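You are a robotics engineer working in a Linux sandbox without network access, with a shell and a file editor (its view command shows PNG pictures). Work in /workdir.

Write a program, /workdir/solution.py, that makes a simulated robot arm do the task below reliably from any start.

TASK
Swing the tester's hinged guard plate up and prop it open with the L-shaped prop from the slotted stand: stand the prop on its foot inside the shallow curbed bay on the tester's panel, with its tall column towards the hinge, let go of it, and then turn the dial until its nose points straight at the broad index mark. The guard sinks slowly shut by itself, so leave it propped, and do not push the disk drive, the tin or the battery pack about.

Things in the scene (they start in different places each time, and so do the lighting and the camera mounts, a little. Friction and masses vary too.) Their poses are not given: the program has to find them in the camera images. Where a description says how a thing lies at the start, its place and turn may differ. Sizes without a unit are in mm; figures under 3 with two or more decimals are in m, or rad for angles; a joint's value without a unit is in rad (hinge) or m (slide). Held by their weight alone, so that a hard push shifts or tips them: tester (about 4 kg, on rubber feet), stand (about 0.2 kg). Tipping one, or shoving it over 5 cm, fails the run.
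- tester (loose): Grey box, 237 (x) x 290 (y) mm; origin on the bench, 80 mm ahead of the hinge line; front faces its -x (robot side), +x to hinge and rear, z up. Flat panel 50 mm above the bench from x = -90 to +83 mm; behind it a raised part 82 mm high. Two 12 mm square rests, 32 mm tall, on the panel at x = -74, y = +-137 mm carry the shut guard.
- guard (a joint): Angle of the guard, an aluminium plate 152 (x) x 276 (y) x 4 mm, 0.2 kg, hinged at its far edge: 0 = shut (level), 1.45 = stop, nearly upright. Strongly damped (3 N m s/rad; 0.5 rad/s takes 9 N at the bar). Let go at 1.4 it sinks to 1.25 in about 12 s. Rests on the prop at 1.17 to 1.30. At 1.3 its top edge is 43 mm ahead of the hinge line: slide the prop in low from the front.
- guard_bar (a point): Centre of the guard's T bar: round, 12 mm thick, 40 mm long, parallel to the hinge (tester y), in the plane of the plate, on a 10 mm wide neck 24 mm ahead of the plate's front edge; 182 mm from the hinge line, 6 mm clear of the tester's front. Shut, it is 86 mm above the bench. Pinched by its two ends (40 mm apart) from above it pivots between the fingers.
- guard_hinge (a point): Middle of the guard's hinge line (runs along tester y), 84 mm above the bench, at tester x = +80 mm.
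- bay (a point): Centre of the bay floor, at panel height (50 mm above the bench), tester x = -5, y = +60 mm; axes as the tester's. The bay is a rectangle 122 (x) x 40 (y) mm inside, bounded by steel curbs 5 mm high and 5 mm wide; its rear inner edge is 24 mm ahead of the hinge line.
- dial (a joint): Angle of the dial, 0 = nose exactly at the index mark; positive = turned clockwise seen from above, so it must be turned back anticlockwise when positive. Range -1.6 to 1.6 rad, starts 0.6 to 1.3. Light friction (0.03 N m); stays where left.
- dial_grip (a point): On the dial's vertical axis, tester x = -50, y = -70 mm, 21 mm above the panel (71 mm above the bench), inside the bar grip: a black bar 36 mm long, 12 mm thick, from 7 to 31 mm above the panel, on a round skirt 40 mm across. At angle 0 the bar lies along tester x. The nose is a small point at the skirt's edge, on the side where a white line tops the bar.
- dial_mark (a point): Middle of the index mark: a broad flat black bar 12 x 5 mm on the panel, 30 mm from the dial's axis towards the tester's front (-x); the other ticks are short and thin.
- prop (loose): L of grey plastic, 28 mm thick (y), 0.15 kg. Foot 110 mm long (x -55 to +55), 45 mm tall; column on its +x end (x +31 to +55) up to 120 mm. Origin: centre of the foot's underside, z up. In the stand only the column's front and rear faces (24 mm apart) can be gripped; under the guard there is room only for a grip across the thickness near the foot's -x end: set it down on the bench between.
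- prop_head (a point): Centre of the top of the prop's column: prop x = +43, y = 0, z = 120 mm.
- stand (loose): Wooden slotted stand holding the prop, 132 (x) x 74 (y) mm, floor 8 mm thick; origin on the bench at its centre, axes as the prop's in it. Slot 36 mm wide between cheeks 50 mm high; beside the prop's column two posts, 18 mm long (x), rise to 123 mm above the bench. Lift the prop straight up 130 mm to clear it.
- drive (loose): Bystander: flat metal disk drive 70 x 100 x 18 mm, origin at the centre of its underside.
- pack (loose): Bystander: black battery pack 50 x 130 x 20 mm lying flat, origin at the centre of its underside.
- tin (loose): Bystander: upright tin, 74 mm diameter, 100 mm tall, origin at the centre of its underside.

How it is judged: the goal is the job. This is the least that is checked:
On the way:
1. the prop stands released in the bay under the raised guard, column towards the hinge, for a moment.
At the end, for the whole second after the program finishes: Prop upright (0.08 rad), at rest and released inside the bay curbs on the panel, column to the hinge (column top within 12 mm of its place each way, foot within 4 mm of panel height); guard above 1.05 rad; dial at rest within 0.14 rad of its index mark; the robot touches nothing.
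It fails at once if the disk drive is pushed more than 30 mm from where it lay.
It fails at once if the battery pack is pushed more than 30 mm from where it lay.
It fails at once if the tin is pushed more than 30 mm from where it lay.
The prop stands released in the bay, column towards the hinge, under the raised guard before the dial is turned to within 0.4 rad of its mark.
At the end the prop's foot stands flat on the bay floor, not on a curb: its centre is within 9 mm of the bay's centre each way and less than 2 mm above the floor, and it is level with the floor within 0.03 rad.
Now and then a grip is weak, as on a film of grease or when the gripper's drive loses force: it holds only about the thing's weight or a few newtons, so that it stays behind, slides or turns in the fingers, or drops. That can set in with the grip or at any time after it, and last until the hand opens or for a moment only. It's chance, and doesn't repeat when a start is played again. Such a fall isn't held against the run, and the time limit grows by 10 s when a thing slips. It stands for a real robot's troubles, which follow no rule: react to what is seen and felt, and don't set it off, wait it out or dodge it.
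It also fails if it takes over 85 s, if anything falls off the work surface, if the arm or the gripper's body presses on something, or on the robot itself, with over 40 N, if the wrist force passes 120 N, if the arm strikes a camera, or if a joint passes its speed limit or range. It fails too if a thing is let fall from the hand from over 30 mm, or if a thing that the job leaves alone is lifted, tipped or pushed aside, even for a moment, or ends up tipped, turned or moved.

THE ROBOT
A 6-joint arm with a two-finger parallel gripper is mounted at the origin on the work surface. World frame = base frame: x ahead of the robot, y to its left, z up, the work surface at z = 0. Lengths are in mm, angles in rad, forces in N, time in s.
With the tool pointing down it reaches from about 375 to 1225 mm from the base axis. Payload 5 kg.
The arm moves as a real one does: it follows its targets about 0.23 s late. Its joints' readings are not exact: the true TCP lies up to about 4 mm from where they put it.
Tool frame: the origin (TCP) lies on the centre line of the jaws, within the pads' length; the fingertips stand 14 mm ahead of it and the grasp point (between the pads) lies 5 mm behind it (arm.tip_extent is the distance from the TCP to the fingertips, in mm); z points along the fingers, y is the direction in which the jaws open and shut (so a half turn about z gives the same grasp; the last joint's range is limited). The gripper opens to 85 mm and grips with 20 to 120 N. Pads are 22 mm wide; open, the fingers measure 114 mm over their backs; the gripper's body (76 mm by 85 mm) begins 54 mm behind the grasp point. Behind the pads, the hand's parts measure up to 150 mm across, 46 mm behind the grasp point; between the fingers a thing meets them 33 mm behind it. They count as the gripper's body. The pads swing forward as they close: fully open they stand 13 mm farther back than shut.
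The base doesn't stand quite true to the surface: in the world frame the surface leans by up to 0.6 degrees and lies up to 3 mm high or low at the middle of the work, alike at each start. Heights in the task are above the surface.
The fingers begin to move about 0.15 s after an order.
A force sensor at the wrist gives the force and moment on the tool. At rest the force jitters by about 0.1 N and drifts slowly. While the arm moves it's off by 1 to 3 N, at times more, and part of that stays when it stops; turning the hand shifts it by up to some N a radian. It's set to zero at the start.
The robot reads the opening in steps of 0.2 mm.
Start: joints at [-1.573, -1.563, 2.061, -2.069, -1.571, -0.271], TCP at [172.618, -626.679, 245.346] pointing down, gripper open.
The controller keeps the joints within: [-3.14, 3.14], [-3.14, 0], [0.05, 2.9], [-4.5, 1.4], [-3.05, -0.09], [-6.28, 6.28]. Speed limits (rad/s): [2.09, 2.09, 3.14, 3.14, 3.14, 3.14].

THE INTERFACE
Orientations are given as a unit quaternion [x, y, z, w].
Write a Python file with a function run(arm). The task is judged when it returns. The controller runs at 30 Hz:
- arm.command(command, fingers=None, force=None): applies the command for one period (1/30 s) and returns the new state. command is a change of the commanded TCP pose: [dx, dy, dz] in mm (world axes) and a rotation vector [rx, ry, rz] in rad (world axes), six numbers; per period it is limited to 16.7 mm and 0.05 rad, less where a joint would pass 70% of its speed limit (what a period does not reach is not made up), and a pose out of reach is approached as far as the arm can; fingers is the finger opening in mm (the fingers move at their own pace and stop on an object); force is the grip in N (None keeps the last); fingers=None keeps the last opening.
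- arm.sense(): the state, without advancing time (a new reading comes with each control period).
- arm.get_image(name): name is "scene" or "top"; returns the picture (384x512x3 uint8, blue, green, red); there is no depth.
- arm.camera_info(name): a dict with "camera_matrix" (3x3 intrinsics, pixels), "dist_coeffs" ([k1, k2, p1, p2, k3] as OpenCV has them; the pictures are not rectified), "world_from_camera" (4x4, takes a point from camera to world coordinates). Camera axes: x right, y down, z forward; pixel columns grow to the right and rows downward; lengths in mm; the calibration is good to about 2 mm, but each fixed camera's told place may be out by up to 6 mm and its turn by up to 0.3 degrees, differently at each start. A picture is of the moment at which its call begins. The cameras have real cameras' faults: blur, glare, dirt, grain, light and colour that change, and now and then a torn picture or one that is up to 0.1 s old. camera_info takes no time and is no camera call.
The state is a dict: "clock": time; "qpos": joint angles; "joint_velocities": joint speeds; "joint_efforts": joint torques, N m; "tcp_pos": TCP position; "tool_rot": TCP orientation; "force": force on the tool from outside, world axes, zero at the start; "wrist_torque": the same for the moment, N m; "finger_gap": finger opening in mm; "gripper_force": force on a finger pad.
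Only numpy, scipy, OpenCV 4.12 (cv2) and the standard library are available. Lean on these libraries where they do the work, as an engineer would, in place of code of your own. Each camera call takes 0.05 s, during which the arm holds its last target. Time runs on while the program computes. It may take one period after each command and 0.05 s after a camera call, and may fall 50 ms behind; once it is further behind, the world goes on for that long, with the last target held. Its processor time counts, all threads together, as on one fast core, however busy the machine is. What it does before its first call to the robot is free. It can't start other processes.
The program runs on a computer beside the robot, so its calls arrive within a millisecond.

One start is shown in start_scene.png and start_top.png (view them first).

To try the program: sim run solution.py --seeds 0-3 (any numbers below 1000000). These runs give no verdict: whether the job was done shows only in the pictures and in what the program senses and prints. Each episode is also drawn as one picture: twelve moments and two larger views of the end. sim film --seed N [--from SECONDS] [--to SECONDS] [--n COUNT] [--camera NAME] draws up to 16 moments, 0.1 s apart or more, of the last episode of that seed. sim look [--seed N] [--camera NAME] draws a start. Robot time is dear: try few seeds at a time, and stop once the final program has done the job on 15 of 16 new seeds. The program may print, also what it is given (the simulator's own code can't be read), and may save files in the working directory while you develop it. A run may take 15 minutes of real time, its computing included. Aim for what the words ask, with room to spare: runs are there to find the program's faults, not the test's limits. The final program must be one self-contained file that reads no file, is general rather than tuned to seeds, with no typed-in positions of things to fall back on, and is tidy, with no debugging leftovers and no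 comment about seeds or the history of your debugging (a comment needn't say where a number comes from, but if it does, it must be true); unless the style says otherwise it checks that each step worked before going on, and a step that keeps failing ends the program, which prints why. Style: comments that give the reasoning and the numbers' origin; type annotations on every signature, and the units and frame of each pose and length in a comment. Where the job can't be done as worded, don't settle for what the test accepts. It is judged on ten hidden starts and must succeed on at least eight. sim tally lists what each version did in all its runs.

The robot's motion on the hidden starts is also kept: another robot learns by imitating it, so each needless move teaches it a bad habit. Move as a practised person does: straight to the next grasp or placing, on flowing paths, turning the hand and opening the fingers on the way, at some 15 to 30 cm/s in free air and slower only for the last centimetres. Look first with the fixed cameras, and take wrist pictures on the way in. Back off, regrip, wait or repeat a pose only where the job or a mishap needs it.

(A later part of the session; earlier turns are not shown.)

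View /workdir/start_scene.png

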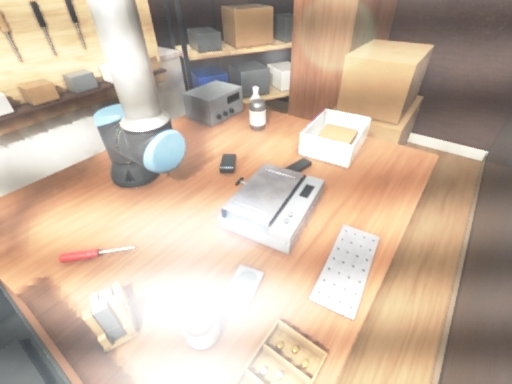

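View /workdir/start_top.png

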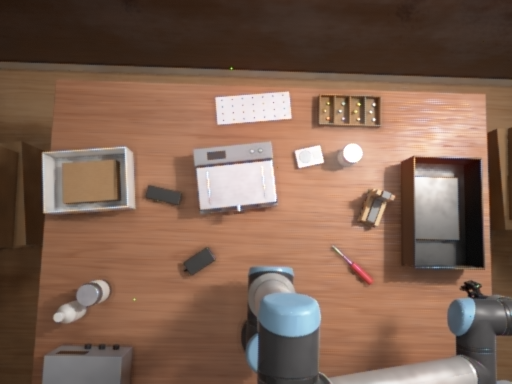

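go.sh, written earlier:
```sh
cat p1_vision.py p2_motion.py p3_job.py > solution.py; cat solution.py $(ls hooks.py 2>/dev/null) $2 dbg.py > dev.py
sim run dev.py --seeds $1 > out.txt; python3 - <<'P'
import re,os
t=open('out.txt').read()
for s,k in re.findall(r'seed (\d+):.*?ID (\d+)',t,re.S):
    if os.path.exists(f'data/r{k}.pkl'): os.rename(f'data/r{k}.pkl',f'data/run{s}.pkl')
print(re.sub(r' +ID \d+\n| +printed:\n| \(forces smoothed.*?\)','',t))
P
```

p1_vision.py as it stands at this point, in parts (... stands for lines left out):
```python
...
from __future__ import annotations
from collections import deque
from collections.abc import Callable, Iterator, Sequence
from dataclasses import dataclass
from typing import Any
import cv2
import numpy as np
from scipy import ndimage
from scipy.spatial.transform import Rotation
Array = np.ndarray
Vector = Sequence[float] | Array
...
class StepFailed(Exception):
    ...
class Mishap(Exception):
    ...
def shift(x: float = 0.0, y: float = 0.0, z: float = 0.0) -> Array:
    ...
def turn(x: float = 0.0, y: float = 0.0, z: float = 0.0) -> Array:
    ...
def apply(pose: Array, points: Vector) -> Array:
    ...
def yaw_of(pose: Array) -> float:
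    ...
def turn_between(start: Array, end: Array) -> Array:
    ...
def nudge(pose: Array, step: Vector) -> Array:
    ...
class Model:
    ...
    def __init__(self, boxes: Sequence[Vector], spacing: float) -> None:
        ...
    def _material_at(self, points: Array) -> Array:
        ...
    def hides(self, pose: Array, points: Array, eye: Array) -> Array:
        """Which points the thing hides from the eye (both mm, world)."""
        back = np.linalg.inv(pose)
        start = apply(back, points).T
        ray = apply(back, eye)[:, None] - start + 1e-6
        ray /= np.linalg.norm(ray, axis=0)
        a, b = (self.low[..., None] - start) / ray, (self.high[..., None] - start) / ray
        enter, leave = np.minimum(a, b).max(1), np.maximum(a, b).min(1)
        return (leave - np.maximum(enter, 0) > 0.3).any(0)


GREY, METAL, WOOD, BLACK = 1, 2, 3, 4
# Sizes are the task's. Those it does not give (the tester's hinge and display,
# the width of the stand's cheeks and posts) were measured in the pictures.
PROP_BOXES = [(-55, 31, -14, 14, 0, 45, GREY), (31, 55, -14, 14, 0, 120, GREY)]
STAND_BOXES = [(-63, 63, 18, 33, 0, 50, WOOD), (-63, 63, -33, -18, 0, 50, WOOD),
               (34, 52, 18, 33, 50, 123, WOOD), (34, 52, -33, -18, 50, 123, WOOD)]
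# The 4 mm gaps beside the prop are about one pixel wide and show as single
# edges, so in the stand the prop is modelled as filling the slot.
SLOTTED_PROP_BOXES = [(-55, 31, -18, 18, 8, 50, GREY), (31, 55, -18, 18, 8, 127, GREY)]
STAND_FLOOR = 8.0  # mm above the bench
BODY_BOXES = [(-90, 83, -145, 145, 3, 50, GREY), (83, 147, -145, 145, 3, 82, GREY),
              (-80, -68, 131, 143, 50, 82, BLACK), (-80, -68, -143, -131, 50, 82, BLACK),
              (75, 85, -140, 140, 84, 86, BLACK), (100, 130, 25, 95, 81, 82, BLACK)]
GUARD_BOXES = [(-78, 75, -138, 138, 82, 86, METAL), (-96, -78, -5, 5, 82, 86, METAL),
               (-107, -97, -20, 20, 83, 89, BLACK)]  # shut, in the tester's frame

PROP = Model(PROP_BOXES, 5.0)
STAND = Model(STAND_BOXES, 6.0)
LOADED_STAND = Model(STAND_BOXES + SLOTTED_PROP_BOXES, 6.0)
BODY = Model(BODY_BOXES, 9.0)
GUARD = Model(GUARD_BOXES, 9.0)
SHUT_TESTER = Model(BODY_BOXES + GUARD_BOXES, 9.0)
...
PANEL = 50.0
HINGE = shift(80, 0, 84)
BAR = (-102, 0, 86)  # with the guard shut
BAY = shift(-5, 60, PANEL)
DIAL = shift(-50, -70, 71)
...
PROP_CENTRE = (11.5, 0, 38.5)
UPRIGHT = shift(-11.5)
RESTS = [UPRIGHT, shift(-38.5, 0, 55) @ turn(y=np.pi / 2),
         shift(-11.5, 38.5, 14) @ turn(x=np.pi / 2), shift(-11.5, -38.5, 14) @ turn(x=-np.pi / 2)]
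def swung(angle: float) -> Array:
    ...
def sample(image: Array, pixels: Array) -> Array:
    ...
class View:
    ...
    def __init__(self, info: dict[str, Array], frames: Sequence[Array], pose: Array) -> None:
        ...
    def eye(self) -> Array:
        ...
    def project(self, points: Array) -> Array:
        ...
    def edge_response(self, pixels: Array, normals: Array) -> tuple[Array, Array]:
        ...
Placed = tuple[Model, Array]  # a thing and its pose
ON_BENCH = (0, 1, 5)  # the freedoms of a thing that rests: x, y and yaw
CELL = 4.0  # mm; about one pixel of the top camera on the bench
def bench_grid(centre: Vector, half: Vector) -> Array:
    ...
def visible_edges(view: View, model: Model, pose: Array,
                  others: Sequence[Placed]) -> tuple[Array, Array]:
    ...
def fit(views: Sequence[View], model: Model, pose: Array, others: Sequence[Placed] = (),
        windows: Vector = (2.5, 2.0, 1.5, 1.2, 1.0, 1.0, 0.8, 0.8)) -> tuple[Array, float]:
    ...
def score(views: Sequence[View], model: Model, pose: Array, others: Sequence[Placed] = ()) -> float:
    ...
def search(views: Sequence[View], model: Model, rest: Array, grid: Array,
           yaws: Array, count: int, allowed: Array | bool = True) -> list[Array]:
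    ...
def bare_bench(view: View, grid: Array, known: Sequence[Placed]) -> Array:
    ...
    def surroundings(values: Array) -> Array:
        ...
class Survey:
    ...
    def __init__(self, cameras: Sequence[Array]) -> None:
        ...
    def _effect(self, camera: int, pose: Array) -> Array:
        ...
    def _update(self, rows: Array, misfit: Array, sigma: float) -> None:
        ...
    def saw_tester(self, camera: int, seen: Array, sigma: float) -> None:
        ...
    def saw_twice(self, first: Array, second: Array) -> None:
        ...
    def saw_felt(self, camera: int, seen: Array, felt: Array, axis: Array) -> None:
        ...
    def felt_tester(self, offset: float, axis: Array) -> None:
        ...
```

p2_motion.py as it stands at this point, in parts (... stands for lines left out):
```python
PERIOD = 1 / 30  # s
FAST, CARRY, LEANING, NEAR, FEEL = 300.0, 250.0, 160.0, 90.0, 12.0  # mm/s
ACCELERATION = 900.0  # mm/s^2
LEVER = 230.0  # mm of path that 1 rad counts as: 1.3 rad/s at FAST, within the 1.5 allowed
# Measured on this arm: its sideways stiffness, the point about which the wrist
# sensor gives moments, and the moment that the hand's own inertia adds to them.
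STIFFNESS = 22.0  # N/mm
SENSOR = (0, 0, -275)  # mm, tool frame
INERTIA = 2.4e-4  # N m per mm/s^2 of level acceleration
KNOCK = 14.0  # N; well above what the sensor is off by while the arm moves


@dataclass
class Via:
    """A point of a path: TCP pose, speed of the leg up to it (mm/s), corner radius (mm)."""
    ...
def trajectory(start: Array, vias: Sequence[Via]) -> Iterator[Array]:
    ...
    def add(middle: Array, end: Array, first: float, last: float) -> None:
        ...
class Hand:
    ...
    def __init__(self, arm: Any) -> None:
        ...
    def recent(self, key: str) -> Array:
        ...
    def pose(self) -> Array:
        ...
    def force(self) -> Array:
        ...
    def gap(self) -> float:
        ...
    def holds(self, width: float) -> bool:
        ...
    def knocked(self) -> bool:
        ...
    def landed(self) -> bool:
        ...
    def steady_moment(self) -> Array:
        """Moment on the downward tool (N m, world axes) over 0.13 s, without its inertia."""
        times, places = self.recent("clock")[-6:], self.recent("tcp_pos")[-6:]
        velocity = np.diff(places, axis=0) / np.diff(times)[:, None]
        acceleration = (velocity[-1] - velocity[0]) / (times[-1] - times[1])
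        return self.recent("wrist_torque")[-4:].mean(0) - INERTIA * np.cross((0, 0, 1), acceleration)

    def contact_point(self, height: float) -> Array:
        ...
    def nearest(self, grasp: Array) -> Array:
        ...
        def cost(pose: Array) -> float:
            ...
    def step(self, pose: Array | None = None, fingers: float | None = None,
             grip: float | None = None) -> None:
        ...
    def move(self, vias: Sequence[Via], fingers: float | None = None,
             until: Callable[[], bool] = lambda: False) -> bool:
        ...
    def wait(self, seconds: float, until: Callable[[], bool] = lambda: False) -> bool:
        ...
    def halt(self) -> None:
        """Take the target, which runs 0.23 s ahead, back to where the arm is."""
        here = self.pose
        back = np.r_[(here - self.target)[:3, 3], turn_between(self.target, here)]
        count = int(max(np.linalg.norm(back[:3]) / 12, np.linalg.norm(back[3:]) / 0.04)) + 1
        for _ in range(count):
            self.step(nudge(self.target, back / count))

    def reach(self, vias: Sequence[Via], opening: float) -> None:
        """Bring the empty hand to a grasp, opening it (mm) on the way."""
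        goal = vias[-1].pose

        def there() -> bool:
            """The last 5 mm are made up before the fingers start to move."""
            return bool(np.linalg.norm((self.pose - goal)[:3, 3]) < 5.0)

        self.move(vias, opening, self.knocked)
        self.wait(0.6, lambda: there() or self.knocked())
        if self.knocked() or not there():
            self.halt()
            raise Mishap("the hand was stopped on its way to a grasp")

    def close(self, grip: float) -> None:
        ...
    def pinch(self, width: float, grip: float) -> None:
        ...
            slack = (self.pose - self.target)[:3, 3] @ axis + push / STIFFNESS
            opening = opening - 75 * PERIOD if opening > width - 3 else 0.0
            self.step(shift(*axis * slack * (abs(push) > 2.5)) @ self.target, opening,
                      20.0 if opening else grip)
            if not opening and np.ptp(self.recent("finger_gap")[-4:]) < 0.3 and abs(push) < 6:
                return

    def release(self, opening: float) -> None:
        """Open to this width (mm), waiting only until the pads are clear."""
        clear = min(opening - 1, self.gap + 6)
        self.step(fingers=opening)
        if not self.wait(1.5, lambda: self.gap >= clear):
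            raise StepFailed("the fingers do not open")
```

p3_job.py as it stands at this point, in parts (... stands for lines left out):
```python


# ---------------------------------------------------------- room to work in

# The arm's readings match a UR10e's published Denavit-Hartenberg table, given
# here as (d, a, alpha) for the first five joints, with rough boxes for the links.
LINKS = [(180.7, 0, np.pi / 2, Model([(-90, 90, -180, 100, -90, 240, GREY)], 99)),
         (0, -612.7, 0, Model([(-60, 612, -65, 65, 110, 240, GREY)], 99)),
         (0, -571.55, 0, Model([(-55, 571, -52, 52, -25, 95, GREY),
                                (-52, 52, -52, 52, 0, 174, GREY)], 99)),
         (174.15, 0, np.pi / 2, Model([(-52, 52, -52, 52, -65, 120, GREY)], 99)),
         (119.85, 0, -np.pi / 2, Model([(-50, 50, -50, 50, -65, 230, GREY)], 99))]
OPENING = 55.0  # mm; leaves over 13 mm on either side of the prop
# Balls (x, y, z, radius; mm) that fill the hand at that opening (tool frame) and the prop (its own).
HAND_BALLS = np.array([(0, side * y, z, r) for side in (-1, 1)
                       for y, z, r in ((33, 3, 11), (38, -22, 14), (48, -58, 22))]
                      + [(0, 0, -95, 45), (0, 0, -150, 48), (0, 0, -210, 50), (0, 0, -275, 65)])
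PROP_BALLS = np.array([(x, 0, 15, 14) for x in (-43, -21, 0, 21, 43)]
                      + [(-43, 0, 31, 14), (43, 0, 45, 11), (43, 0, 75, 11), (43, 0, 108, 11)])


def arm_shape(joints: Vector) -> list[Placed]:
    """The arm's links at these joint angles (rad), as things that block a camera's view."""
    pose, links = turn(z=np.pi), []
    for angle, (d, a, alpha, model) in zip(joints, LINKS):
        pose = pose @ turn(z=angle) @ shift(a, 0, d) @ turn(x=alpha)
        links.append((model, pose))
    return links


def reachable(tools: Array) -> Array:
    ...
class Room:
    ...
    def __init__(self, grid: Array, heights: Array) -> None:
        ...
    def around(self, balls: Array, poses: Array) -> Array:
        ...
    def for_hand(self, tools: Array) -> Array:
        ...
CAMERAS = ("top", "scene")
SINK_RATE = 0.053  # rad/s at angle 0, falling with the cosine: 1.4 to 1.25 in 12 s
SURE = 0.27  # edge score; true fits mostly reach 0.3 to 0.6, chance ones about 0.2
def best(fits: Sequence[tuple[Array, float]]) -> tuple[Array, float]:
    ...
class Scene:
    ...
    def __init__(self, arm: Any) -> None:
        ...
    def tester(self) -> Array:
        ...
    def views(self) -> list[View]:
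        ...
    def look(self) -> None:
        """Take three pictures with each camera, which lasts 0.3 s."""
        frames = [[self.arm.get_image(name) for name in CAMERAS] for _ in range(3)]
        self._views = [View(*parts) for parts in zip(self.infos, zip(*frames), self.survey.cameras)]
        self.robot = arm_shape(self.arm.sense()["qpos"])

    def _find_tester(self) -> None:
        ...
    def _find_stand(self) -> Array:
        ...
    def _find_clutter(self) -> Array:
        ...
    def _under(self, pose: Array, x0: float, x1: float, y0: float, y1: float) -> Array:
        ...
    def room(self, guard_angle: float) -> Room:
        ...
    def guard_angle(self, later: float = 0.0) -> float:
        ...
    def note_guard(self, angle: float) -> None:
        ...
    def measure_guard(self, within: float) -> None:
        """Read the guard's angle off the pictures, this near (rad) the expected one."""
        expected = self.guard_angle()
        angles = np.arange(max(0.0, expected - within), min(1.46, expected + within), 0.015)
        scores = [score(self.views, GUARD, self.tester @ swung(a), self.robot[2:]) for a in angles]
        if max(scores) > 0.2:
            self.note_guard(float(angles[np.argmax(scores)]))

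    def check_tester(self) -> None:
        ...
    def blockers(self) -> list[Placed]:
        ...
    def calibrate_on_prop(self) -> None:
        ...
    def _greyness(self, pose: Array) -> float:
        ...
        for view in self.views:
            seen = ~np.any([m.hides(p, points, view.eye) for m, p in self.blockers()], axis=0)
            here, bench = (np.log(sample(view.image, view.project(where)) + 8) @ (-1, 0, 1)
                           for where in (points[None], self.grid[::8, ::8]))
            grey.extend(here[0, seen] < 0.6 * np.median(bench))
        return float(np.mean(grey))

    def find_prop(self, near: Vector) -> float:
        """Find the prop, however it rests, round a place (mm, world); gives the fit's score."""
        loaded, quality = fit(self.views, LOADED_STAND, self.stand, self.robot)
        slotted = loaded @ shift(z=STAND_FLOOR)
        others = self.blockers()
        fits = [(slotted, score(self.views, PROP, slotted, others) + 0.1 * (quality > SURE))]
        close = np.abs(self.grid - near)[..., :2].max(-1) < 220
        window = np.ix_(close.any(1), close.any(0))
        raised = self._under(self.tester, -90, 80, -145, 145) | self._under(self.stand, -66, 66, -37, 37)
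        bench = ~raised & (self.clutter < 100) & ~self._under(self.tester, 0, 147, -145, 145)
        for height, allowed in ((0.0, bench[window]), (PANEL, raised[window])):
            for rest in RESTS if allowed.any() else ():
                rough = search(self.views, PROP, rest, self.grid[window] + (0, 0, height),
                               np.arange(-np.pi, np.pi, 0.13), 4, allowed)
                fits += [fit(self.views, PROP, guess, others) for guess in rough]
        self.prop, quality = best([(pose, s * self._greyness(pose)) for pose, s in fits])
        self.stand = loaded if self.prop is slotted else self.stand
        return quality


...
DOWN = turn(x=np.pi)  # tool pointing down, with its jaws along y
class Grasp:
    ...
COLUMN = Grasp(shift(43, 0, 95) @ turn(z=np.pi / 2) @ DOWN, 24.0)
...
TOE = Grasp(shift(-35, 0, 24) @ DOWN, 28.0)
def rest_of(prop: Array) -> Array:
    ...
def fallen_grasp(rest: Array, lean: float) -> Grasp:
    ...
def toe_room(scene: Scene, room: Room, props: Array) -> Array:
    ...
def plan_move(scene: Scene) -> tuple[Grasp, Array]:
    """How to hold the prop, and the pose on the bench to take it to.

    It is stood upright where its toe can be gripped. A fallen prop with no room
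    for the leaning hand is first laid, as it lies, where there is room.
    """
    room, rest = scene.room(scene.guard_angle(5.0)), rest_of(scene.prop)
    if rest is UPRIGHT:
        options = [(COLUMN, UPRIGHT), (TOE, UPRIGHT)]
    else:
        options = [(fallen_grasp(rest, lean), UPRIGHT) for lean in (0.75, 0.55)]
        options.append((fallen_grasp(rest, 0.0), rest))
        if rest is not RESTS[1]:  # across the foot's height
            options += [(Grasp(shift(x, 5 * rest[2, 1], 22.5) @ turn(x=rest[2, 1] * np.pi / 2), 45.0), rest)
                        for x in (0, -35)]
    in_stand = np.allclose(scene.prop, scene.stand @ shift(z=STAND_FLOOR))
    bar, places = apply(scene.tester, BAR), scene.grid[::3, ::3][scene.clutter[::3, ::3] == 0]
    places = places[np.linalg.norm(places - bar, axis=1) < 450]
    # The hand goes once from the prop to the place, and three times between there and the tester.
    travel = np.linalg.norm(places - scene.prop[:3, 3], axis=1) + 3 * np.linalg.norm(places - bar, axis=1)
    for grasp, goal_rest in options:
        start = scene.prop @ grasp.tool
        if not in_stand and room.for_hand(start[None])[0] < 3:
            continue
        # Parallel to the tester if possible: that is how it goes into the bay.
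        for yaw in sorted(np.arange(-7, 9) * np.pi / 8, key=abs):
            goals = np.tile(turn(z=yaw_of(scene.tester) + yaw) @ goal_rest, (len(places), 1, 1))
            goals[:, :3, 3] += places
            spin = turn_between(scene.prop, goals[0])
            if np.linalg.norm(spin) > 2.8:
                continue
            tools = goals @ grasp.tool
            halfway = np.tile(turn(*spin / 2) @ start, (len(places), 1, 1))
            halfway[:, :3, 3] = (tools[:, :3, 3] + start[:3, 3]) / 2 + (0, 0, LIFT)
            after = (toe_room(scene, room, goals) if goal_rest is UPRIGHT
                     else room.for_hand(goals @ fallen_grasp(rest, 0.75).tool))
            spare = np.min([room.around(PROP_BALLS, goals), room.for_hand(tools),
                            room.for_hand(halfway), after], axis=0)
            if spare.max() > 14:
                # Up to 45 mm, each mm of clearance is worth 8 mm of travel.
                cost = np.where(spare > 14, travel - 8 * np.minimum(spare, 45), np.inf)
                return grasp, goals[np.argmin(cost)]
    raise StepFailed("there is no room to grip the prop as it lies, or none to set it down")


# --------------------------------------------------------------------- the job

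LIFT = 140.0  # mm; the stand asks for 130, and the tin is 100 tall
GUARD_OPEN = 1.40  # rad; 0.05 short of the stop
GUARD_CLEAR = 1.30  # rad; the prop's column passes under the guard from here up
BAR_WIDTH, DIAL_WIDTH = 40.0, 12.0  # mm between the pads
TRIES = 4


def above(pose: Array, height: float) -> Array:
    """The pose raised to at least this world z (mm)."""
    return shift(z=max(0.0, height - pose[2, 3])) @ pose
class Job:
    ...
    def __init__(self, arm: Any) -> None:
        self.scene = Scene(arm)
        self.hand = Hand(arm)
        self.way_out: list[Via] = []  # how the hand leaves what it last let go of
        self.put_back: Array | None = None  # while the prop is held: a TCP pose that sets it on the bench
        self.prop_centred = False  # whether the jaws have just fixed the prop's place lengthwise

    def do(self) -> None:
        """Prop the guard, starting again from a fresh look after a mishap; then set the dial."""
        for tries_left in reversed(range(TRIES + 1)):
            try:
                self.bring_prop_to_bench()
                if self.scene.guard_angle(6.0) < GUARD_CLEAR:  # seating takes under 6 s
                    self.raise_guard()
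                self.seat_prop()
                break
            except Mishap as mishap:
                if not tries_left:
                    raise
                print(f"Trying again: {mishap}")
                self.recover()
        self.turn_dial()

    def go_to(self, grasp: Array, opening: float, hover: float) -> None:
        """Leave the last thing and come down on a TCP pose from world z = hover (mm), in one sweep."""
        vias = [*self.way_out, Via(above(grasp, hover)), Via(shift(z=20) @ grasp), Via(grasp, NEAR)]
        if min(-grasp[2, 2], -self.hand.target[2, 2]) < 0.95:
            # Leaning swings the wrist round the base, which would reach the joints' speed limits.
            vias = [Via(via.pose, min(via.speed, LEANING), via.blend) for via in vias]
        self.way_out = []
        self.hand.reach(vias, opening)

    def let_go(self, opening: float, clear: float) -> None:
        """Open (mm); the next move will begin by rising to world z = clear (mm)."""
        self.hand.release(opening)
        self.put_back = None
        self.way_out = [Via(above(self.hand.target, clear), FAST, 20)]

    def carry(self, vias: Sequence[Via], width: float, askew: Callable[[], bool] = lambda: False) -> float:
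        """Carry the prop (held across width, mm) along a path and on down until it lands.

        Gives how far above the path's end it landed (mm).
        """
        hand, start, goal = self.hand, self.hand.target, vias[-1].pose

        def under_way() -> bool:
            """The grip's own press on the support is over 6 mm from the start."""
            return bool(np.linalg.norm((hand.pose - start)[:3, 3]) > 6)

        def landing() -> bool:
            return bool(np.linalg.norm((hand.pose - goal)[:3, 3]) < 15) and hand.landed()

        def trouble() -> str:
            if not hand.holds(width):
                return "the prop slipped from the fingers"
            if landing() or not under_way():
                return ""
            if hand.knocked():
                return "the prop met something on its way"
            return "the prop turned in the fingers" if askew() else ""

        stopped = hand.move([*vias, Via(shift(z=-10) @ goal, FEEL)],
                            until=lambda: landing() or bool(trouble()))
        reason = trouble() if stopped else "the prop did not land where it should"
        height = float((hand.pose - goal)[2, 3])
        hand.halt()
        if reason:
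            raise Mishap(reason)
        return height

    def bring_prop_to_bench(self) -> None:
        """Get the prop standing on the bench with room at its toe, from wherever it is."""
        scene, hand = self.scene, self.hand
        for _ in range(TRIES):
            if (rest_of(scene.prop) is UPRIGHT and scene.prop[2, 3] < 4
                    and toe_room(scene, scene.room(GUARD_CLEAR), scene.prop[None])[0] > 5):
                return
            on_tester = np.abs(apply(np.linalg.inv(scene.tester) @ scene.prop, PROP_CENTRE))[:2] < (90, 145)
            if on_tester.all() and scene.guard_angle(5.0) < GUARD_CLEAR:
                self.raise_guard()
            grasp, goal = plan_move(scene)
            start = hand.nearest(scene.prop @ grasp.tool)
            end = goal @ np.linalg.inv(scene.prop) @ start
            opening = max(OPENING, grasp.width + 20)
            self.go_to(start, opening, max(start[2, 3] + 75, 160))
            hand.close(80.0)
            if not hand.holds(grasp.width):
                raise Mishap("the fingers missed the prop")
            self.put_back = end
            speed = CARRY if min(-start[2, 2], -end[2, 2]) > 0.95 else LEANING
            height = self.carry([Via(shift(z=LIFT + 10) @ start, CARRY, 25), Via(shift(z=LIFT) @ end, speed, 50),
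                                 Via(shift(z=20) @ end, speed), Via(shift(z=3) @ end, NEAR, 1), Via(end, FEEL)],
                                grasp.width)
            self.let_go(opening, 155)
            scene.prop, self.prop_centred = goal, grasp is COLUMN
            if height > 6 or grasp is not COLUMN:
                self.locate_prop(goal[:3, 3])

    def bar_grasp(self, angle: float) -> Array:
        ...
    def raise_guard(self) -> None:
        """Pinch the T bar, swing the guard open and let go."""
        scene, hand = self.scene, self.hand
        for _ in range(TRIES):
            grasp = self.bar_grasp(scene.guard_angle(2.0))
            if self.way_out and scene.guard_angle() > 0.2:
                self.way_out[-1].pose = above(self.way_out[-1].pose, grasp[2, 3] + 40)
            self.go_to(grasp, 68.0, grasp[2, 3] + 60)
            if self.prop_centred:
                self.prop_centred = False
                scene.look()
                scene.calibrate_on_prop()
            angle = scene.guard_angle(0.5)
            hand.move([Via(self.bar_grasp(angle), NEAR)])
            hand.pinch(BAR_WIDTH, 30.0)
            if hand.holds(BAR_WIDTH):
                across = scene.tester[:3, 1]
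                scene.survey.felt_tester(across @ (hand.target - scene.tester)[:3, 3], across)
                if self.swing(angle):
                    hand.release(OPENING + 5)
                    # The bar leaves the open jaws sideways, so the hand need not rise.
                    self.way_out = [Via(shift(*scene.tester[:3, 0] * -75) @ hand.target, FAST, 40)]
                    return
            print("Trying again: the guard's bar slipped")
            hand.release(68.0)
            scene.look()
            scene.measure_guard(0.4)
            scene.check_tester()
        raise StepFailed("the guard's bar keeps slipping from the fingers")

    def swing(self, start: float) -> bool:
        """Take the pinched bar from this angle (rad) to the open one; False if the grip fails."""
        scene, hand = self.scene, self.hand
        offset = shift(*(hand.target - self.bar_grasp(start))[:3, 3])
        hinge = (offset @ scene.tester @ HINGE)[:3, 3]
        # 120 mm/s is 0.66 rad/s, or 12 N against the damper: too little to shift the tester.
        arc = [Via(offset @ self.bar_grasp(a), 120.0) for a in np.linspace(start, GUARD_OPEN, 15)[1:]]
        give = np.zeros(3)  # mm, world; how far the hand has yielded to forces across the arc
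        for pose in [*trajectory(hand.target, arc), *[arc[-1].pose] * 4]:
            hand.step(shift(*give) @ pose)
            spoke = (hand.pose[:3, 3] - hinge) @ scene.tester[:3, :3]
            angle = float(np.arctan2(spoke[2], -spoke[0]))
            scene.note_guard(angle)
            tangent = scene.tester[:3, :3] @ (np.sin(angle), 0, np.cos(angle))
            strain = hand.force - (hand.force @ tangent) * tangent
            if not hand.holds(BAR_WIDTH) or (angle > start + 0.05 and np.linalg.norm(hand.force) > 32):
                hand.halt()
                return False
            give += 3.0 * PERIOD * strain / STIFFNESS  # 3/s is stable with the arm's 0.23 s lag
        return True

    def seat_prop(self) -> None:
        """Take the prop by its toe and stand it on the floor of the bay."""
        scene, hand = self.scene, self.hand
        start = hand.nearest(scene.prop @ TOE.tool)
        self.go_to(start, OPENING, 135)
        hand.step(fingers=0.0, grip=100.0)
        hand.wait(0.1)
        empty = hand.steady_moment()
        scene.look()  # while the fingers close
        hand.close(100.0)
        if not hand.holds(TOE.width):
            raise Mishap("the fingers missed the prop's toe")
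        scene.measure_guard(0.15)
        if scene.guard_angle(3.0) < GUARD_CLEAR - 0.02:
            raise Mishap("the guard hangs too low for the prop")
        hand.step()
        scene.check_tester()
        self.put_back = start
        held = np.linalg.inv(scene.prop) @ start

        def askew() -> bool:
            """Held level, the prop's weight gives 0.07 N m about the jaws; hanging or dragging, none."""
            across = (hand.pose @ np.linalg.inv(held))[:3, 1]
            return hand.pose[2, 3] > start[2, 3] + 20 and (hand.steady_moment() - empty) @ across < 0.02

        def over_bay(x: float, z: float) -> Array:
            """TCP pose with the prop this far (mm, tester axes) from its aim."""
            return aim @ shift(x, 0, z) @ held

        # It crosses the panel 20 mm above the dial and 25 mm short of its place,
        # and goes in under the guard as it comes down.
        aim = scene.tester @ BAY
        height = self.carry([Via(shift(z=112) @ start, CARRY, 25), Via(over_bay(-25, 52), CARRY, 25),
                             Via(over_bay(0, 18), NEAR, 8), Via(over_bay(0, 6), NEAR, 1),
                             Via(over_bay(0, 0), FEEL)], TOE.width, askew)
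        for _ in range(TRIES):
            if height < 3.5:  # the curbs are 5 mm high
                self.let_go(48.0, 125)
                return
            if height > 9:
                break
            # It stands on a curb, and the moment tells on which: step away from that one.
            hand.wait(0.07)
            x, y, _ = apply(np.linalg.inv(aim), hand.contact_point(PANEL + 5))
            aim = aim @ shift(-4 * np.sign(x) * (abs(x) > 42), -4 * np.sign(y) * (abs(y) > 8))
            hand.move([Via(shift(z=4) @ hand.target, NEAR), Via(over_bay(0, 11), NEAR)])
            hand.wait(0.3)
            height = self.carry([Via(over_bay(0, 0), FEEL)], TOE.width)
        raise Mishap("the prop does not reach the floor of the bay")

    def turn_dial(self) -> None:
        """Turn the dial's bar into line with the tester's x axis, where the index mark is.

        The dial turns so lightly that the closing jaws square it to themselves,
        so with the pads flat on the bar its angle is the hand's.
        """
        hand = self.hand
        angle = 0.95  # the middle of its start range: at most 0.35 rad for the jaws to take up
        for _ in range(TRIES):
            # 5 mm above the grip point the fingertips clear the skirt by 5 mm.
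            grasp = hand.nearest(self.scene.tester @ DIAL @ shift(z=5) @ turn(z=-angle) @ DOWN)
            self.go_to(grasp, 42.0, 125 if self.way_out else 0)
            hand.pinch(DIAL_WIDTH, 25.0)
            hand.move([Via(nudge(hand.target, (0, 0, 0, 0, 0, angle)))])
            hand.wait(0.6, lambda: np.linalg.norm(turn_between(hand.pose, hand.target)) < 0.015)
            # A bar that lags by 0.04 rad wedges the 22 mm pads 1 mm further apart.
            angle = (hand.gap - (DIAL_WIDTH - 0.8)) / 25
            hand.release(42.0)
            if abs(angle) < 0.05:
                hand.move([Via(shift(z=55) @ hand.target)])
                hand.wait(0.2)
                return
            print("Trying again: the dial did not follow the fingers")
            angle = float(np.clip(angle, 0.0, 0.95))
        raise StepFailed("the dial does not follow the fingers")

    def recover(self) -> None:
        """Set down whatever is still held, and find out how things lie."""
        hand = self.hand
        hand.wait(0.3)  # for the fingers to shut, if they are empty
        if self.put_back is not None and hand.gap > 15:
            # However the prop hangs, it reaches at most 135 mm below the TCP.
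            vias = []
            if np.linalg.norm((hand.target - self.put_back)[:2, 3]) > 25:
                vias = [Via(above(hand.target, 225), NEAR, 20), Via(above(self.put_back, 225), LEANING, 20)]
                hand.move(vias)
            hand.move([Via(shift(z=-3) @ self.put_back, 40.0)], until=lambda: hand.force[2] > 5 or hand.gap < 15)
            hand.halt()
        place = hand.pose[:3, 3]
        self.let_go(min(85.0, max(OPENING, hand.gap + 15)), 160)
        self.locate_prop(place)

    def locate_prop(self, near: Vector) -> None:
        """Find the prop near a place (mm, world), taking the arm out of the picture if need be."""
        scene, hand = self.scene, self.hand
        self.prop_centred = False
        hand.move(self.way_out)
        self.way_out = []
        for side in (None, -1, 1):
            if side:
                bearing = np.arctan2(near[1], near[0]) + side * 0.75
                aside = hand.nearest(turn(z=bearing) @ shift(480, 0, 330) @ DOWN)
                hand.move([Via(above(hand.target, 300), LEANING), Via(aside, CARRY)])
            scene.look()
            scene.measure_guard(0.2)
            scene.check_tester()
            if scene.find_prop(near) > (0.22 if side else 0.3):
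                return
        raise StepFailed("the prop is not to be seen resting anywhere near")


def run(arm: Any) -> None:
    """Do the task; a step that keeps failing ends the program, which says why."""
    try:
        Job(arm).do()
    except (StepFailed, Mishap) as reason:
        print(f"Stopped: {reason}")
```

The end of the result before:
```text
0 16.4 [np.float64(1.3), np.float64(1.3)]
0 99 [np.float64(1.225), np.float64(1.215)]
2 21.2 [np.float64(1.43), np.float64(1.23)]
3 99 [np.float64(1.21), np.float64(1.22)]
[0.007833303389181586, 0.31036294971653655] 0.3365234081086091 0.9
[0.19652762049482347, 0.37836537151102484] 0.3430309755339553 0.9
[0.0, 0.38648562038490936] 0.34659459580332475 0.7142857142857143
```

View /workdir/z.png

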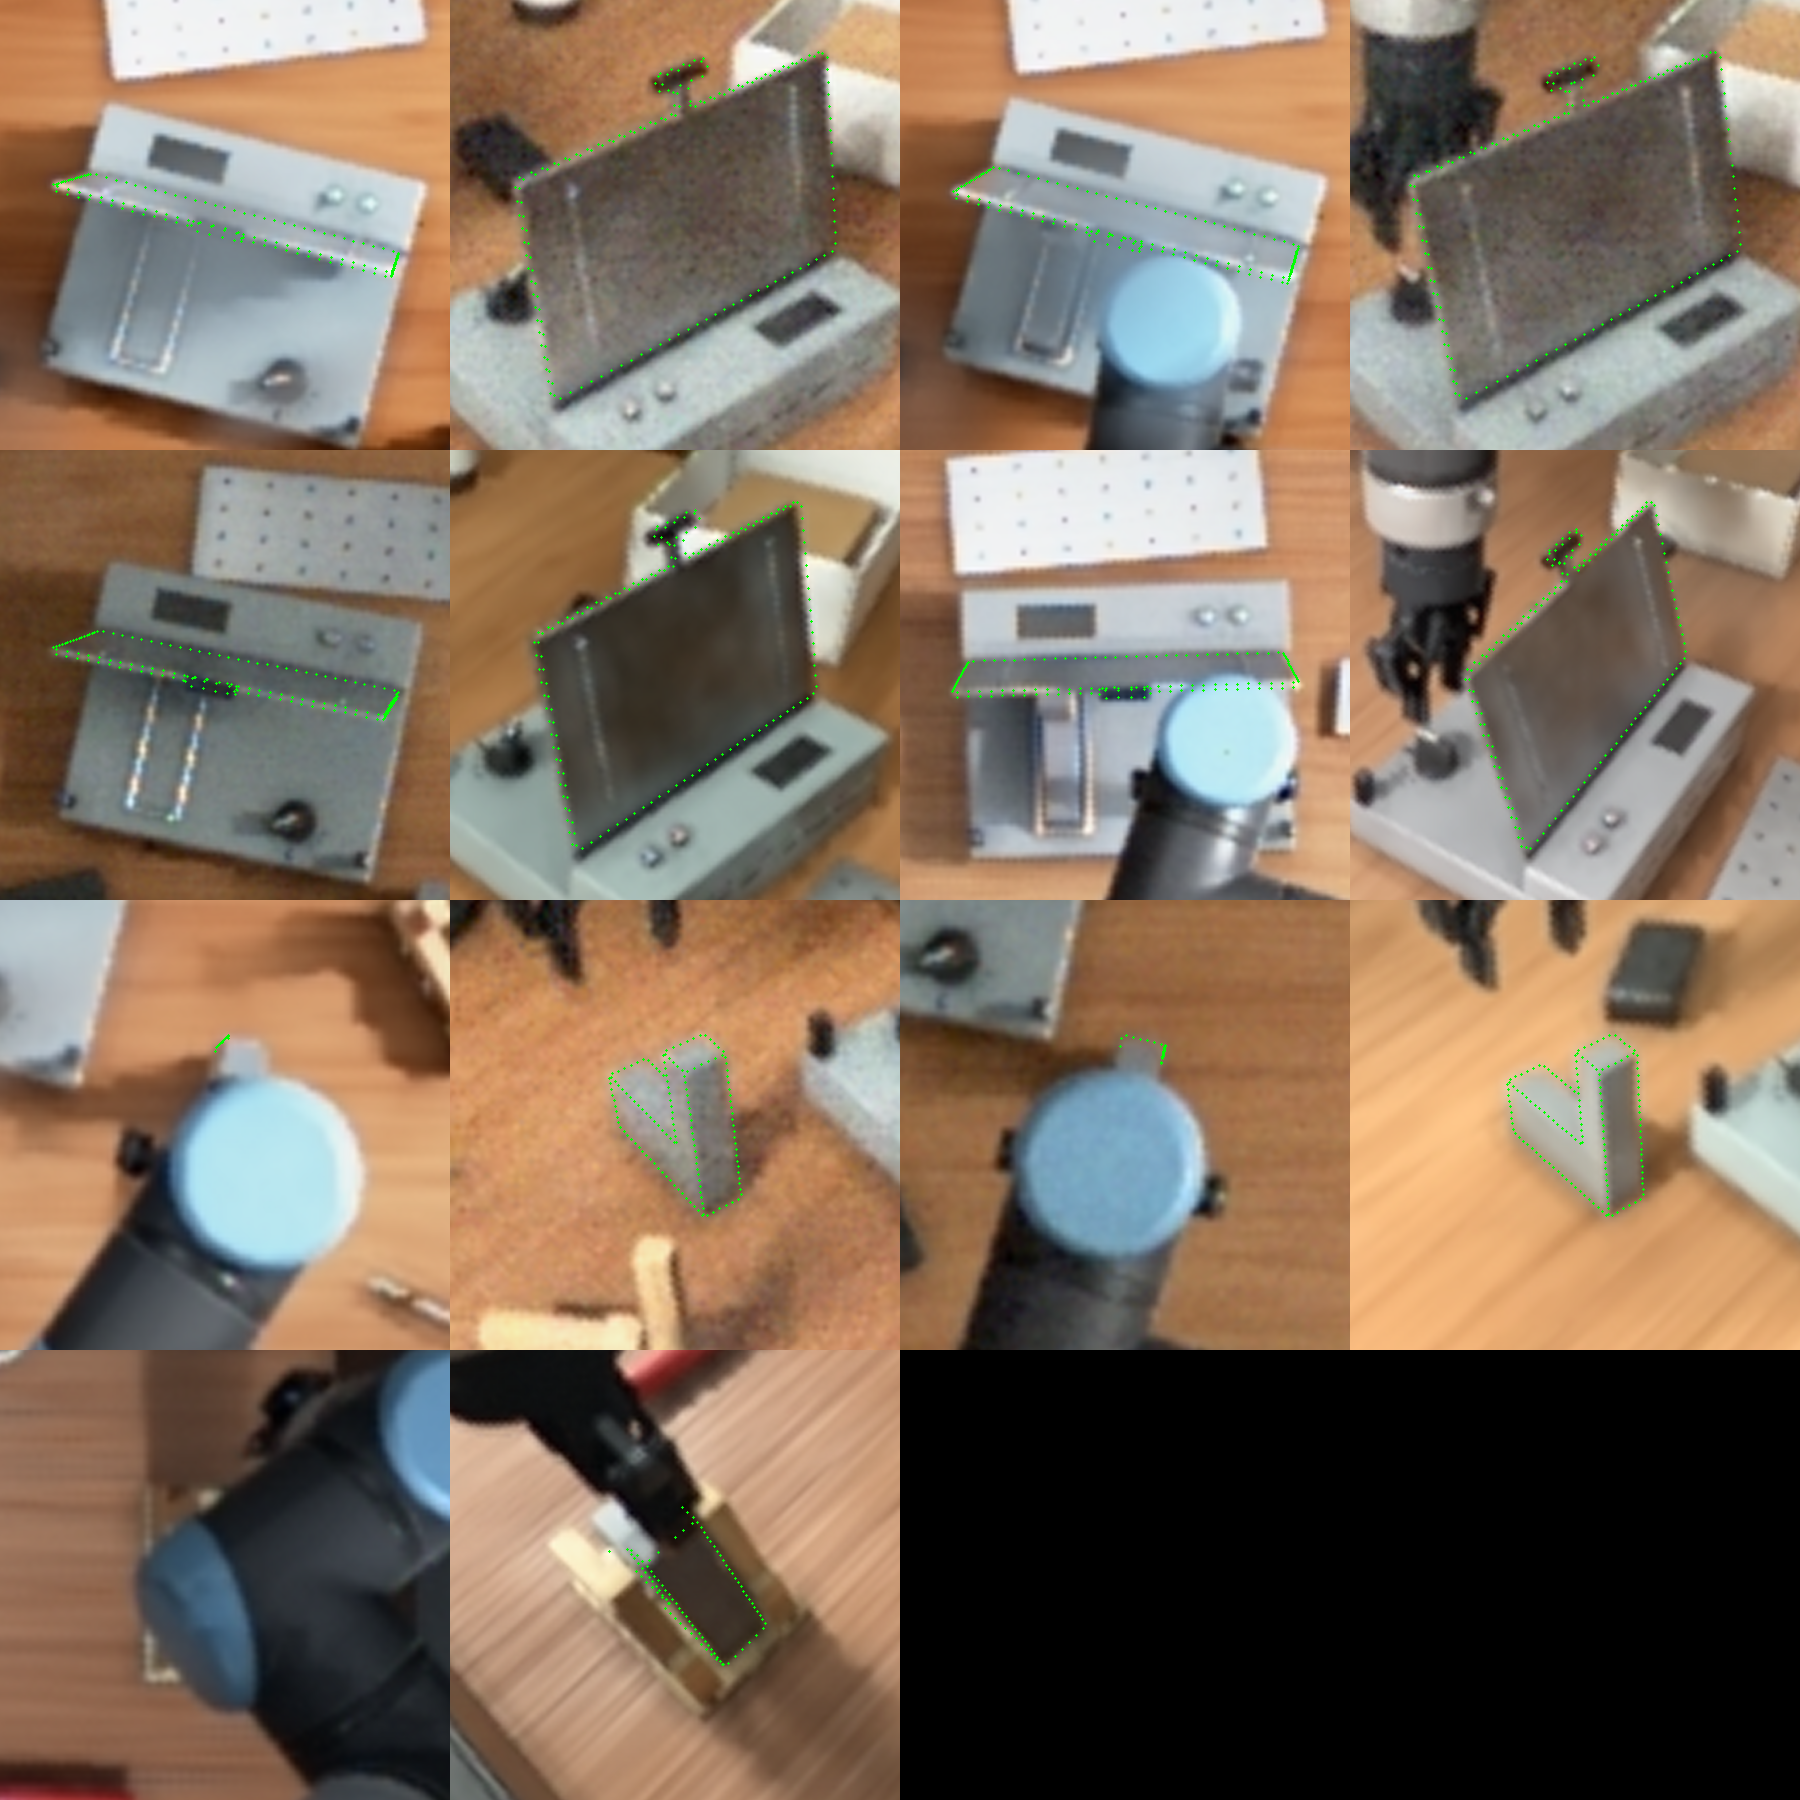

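```bash
cd /workdir; cat > ed.py <<'E'
class F:
    def __init__(s,n): s.n=n; s.t=open(n).read()
    def r(s,a,b): assert s.t.count(a)==1,(s.t.count(a),a); s.t=s.t.replace(a,b); return s
    def span(s,a,b,c): i=s.t.index(a); j=s.t.index(b,i); s.t=s.t[:i]+c+s.t[j:]; return s
    def w(s): open(s.n,'w').write(s.t)
E
python3 - <<'E'
from ed import F
F('p1_vision.py').r('(-78, 75, -138, 138, 82, 86, METAL), (-96, -78, -5, 5, 82, 86, METAL)','(-78, 75, -138, 138, 84, 88, METAL), (-96, -78, -5, 5, 84, 88, METAL)').r('(75, 85, -140, 140, 84, 86, BLACK)','(75, 85, -140, 140, 84, 87, BLACK)').w()
f=F('p2_motion.py')
f.r('INERTIA = 2.4e-4','INERTIA = 2.6e-4').r('self.recent("wrist_torque")[-4:].mean(0)','self.recent("wrist_torque")[-5:-1].mean(0)')
f.span('    def halt(','    def reach(','''    def comply(self, vias: Sequence[Via], driven: Callable[[], Array] = lambda: np.zeros(3),
               until: Callable[[], bool] = lambda: False) -> bool:
        """Like move, for a thing on a hinge: yields to all force but that along `driven` (world)."""
        give = np.zeros(3)  # mm, world
        for pose in [*trajectory(self.target, vias), *[vias[-1].pose] * 8]:  # and the arm's lag
            self.step(shift(*give) @ pose)
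            if until():
                return True
            strain = self.force - (self.force @ driven()) * driven()
            give += 3.5 * PERIOD * strain / STIFFNESS  # 3.5/s is stable with a lag of 0.23 s
        return False

    def halt(self, lead: Vector = (0, 0, 0)) -> None:
        """Take the target, which runs ahead, back to the arm's pose plus a lead (mm, world)."""
        here = shift(*lead) @ self.pose
        back = np.r_[(here - self.target)[:3, 3], turn_between(self.target, here)]
        count = int(max(np.linalg.norm(back[:3]) / 12, np.linalg.norm(back[3:]) / 0.04)) + 1
        for _ in range(count):
            self.step(nudge(self.target, back / count))

    def coast(self) -> None:
        """Stop in free air without swinging back, and without sinking onto what was dropped."""
        lead = 0.8 * (self.target - self.pose)[:3, 3]
        self.halt((lead[0], lead[1], abs(lead[2])))

''')
f.w()
f=F('p3_job.py')
f.r('''def arm_shape(joints: Vector) -> list[Placed]:
    """The arm's links at these joint angles (rad), as things that block a camera's view."""''','''def arm_shape(joints: Vector) -> list[Placed]:
    """The robot at these joint angles (rad), as things that block a camera's view."""''')
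f.r("for the first five joints, with","for each joint, with").r('''Model([(-50, 50, -50, 50, -65, 230, GREY)], 99))]''','''Model([(-48, 48, -48, 48, -65, 150, GREY)], 99)),
         (275.0, 0, 0, Model([(-42, 42, -38, 38, -125, -55, GREY),  # out to the TCP
                              (-50, 50, -13, 13, -55, 14, GREY)], 99))]''')
f.r("self.robot[2:]","self.robot")
f.span('    def find_prop(','        close = np.abs','''    @property
    def prop_in_stand(self) -> bool:
        """Whether the prop was last known to be in its slot."""
        return bool(np.allclose(self.prop, self.stand @ shift(z=STAND_FLOOR)))

    def confirm_prop(self) -> bool:
        """Whether the prop is seen about where it was last known; if so, its pose is refined."""
        pose, quality = fit(self.views, PROP, self.prop, self.blockers())
        if quality < SURE or self._greyness(pose) < 0.6:
            return False
        if not self.prop_in_stand:
            self.prop = fit(self.views, PROP, pose, self.blockers())[0]
        return True

    def find_prop(self, near: Vector) -> float:
        """Find the prop, however it rests, round a place (mm, world); gives the fit's score."""
        loaded, quality = fit(self.views, LOADED_STAND, self.stand, self.robot)
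        slotted = loaded @ shift(z=STAND_FLOOR)
        others = self.blockers()
        fits = [(slotted, score(self.views, PROP, slotted, others) + 0.1 * (quality > SURE))]
''')
f.r("    in_stand = np.allclose(scene.prop, scene.stand @ shift(z=STAND_FLOOR))\n","").r("if not in_stand and","if not scene.prop_in_stand and")
f.span("GUARD_OPEN =","BAR_WIDTH,",'''GUARD_OPEN = 1.44  # rad, for the hand; the bar trails it by about 0.04, so stays off the stop
GUARD_CLEAR = 1.27  # rad; passes the column, 30 mm from the hinge, with the foot over the curbs
''')
f.r('''        vias = [*self.way_out, Via(above(grasp, hover)), Via(shift(z=20) @ grasp), Via(grasp, NEAR)]
''','''        vias = [*self.way_out, Via(above(grasp, hover)), Via(shift(z=20) @ grasp), Via(grasp, NEAR)]
        if (np.linalg.norm((grasp - self.hand.target)[:2, 3]) < 12
                and np.linalg.norm(turn_between(self.hand.target, grasp)) < 0.2):
            self.hand.release(opening, opening)  # a regrip: the hand is over the thing already
            vias = vias[-1:]
''')
f.span("    def carry(","    def bring_prop",'''    def carry(self, vias: Sequence[Via], width: float, askew: Callable[[], bool] = lambda: False) -> float:
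        """Carry the prop (held across width, mm) along a path and on down until it lands.

        Gives how far above the path's end it landed (mm).
        """
        hand, start, goal = self.hand, self.hand.target, vias[-1].pose
        for pose in trajectory(start, [*vias, Via(shift(z=-10) @ goal, FEEL)]):
            hand.step(pose)
            gone, to_go = (np.linalg.norm((hand.pose - end)[:3, 3]) for end in (start, goal))
            if not hand.holds(width):
                hand.coast()
                raise Mishap("the prop slipped from the fingers")
            if to_go < 15 and hand.landed():
                height = float((hand.pose - goal)[2, 3])
                hand.halt((0, 0, 0.4))  # takes up most of what the lag would press it down by
                return height
            if gone > 6 and hand.knocked():  # at first the grip itself presses on the support
                hand.halt()
                raise Mishap("the prop met something on its way")
            if gone < 50 and hand.states[-1]["gripper_force"] < 15:
                hand.coast()
                raise Mishap("the grip went slack")
            if gone > 10 and to_go > 15 and askew():
                hand.coast()
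                raise Mishap("the prop turned in the fingers")
        raise Mishap("the prop did not land where it should")

''')
f.r('''        self.put_back: Array | None = None  # while the prop is held: a TCP pose that sets it on the bench
''','''        # While the prop is held: the TCP poses that took it, and that set it on the bench.
        self.holding: tuple[Array, Array] | None = None
''').r("self.put_back = None","self.holding = None").r("self.put_back = end","self.holding = start, end").r("        self.put_back = start\n","        self.holding = start, start\n")
f.r('''                if self.scene.guard_angle(6.0) < GUARD_CLEAR:  # seating takes under 6 s
''','''                # Seating takes 3.5 s from the toe, which the hand nears at about 150 mm/s.
                away = np.linalg.norm((self.scene.prop @ TOE.tool - self.hand.target)[:3, 3])
                if self.scene.guard_angle(4.0 + away / 150) < GUARD_CLEAR:
''')
f.r("Via(shift(z=3) @ end, NEAR, 1)","Via(shift(z=5) @ end, NEAR, 1)").r("hand.pinch(BAR_WIDTH, 30.0)","hand.pinch(BAR_WIDTH, 40.0)")
f.span("        # 120 mm/s is 0.66","    def seat_prop",'''
        def angle() -> float:
            """The guard's angle (rad), going by the hand's place."""
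            spoke = (hand.pose[:3, 3] - hinge) @ scene.tester[:3, :3]
            return float(np.arctan2(spoke[2], -spoke[0]))

        def failing() -> bool:
            """The bar is gone, or the force nears what would slide the 4 kg tester."""
            return not hand.holds(BAR_WIDTH) or (angle() > start + 0.05 and np.hypot(*hand.force[:2]) > 28)

        # 120 mm/s is 12 N against the damper. A start angle that was only seen is
        # less exact than the shut one, so then the hand needs more time to yield.
        speed = 120.0 if start == 0 else 75.0
        arc = [Via(offset @ self.bar_grasp(a), speed) for a in np.linspace(start, GUARD_OPEN, 15)[1:]]
        if hand.comply(arc, lambda: scene.tester[:3, :3] @ (np.sin(angle()), 0, np.cos(angle())), failing):
            scene.note_guard(angle() - 0.08)  # the bar leaves the pads about 15 mm behind the TCP
            if hand.holds(BAR_WIDTH):
                hand.halt()
            else:
                hand.coast()
            return False
        scene.note_guard(angle() - 0.04)
        return True

''')
f.span("                if self.swing(angle):","        raise StepFailed(\"the guard's bar",'''            swung_open = hand.holds(BAR_WIDTH) and self.swing(angle)
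            hand.release(68.0)
            if not swung_open:
                print("Trying again: the guard's bar slipped")
                scene.look()
                scene.measure_guard(0.4)
                scene.check_tester()
            if scene.guard_angle(6.5) > GUARD_CLEAR:
                # The bar leaves the open jaws sideways, so the hand need not rise.
                self.way_out = [Via(shift(*scene.tester[:3, 0] * -75) @ hand.target)]
                return
''')
f.r("if scene.guard_angle(3.0) < GUARD_CLEAR - 0.02:","if scene.guard_angle(2.5) < GUARD_CLEAR - 0.02:")
f.r("Via(over_bay(0, 18), NEAR, 8), Via(over_bay(0, 6), NEAR, 1),","Via(over_bay(-6, 20), NEAR, 8), Via(over_bay(0, 8), NEAR, 1),")
f.r("if height < 3.5:  # the curbs are 5 mm high","# The floor is felt about 2 mm early (the bench leans), and a curb 5 mm before that.\n            if height < 4.5:")
f.span("            hand.move([Via(nudge(hand.target, (0, 0, 0, 0, 0, angle)))])","            # A bar that lags",'''            # The hand lets go while the lagging arm is making up the last 0.03 rad.
            hand.comply([Via(nudge(hand.target, (0, 0, 0, 0, 0, angle)), 0.9 * LEVER)])
''')
f.r("            self.go_to(grasp, 42.0, 125 if self.way_out else 0)\n","""            if self.way_out:
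                self.go_to(grasp, 42.0, 125)
            else:
                hand.release(48.0, 48.0)  # wide enough to turn round the 36 mm bar
                hand.reach([Via(grasp)], 48.0)
""")
f.span("    def recover(","def run(",'''    def recover(self) -> None:
        """Set down whatever is still held, and find out how things lie."""
        hand = self.hand

        def empty() -> bool:
            return hand.gap < 20

        hand.wait(0.3, empty)  # the arm stops, and fingers that have lost the prop shut
        if self.holding and not empty():
            taken, place = self.holding
            if np.linalg.norm((hand.target - taken)[:2, 3]) < 4:
                place = taken
            elif np.linalg.norm((hand.target - place)[:2, 3]) > 25:
                # Hanging by its toe the prop reaches 115 mm down; the dial is 81 mm high.
                level = place[2, 3] + 180
                out = shift(*self.scene.tester[:3, 0] * -40) @ shift(z=40) @ hand.target  # from under the guard
                hand.move([Via(out, LEANING), Via(above(out, level), LEANING), Via(above(place, level), CARRY),
                           Via(shift(z=110) @ place, LEANING)], until=empty)
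            if not empty():
                # In a light grip a tilted prop levels itself against the bench.
                hand.step(grip=20.0)
                low = shift(z=min(8.0, (hand.target - place)[2, 3])) @ place
                hand.move([Via(low, 50.0, 1), Via(shift(z=-1) @ place, FEEL)],
                          until=lambda: hand.force[2] > 10 or empty())
            hand.halt((0, 0, 10 * empty()))
        self.let_go(min(85.0, max(OPENING, hand.gap + 15)), 160)
        self.locate_prop(hand.pose[:3, 3])

    def locate_prop(self, near: Vector) -> None:
        """Find the prop near a place (mm, world), taking the arm out of the picture if need be."""
        scene, hand = self.scene, self.hand
        self.prop_centred = False
        scene.look()
        if scene.confirm_prop():
            return
        for side in (-1, 1):
            bearing = np.arctan2(near[1], near[0]) + side * 0.6
            aside = shift(*apply(turn(z=bearing), (480, 0, 320))) @ turn(z=yaw_of(hand.target)) @ DOWN
            hand.move([Via(above(hand.target, 260), CARRY), Via(aside, CARRY)])
            self.way_out = []
            scene.look()
            scene.measure_guard(0.1)
            scene.check_tester()
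            if scene.find_prop(near) > 0.22:
                return
        raise StepFailed("the prop is not to be seen resting anywhere near")


''')
f.w()
F('p2_motion.py').r('''opening: float) -> None:
        """Open to this width (mm), waiting only until the pads are clear."""
        clear = min(opening - 1, self.gap + 6)''','''opening: float, enough: float = 6.0) -> None:
        """Open to this width (mm), waiting only until the gap has grown by enough (mm)."""
        clear = min(opening - 1, self.gap + enough)''').w()
E
bash go.sh 4-9
```

```text
seed 4: ran (26.64 s, 0.57 s of it while the program computed)
  peaks: {'wrist_N': 28.12, 'joint_speed': 0.29}
    7.3 carry h=0.7 at [481. -75.]
    10.4 saw_felt cam1 [-4.4 -3.4]
    11.2 felt_tester 1.4
    16.7 measure_guard 1.35
    19.7 carry h=1.9 at [586. 169.]
seed 5: ran (22.79 s, 0.56 s of it while the program computed)
  peaks: {'wrist_N': 34.19, 'joint_speed': 0.46}
    7.0 carry h=1.2 at [458.   0.]
    10.1 saw_felt cam0 [-1.1 -1.9]
    10.1 saw_felt cam1 [-0.4 -2.4]
    Trying again: the guard's bar slipped
    19.3 measure_guard 0.09
    Trying again: the hand was stopped on its way to a grasp
    Stopped: the fingers do not open
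seed 6: ran (25.92 s, 0.58 s of it while the program computed)
  peaks: {'wrist_N': 42.66, 'joint_speed': 0.3}
    6.7 carry h=3.0 at [482. -70.]
    9.7 saw_felt cam1 [ 1.4 -4.7]
    10.5 felt_tester 1.6
    16.0 measure_guard 1.33
    19.0 carry h=2.0 at [543. 195.]
seed 7: ran (27.28 s, 0.62 s of it while the program computed)
  peaks: {'wrist_N': 29.73, 'joint_speed': 0.46}
    7.2 carry h=1.5 at [457. -24.]
    10.2 saw_felt cam1 [-0.9 -4.7]
    10.9 felt_tester 1.0
    16.4 measure_guard 1.33
    19.4 carry h=1.9 at [541. 232.]
seed 8: ran (23.14 s, 0.54 s of it while the program computed)
  peaks: {'wrist_N': 37.03, 'joint_speed': 0.46}
    7.2 carry h=1.2 at [458.  68.]
    10.4 saw_felt cam0 [ 2.  -2.6]
    10.4 saw_felt cam1 [-0.6 -4. ]
    Trying again: the guard's bar slipped
    19.6 measure_guard 0.07
    Trying again: the hand was stopped on its way to a grasp
    Stopped: the fingers do not open
seed 9: ran (33.67 s, 1.1 s of it while the program computed)
  peaks: {'wrist_N': 34.6, 'joint_speed': 0.46}
    Trying again: the grip went slack
    7.4 measure_guard 0.00
    7.9 find_prop 0.26 (426.7,-380.9,8.0 yaw-0.234 up[0. 0. 1.])
    13.5 carry h=1.1 at [ 470. -136.]
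    16.6 saw_felt cam0 [-4.1 -1. ]
    16.6 saw_felt cam1 [ 1.  -0.9]
    17.4 felt_tester -1.5
    22.9 measure_guard 1.37
    25.9 carry h=2.1 at [478. 137.]
seed 4 drawn, picture: /workdir/pics/film_27_4.png
seed 5 drawn, picture: /workdir/pics/film_27_5.png
seed 6 drawn, picture: /workdir/pics/film_27_6.png
seed 7 drawn, picture: /workdir/pics/film_27_7.png
seed 8 drawn, picture: /workdir/pics/film_27_8.png
seed 9 drawn, picture: /workdir/pics/film_27_9.png
6 run
```

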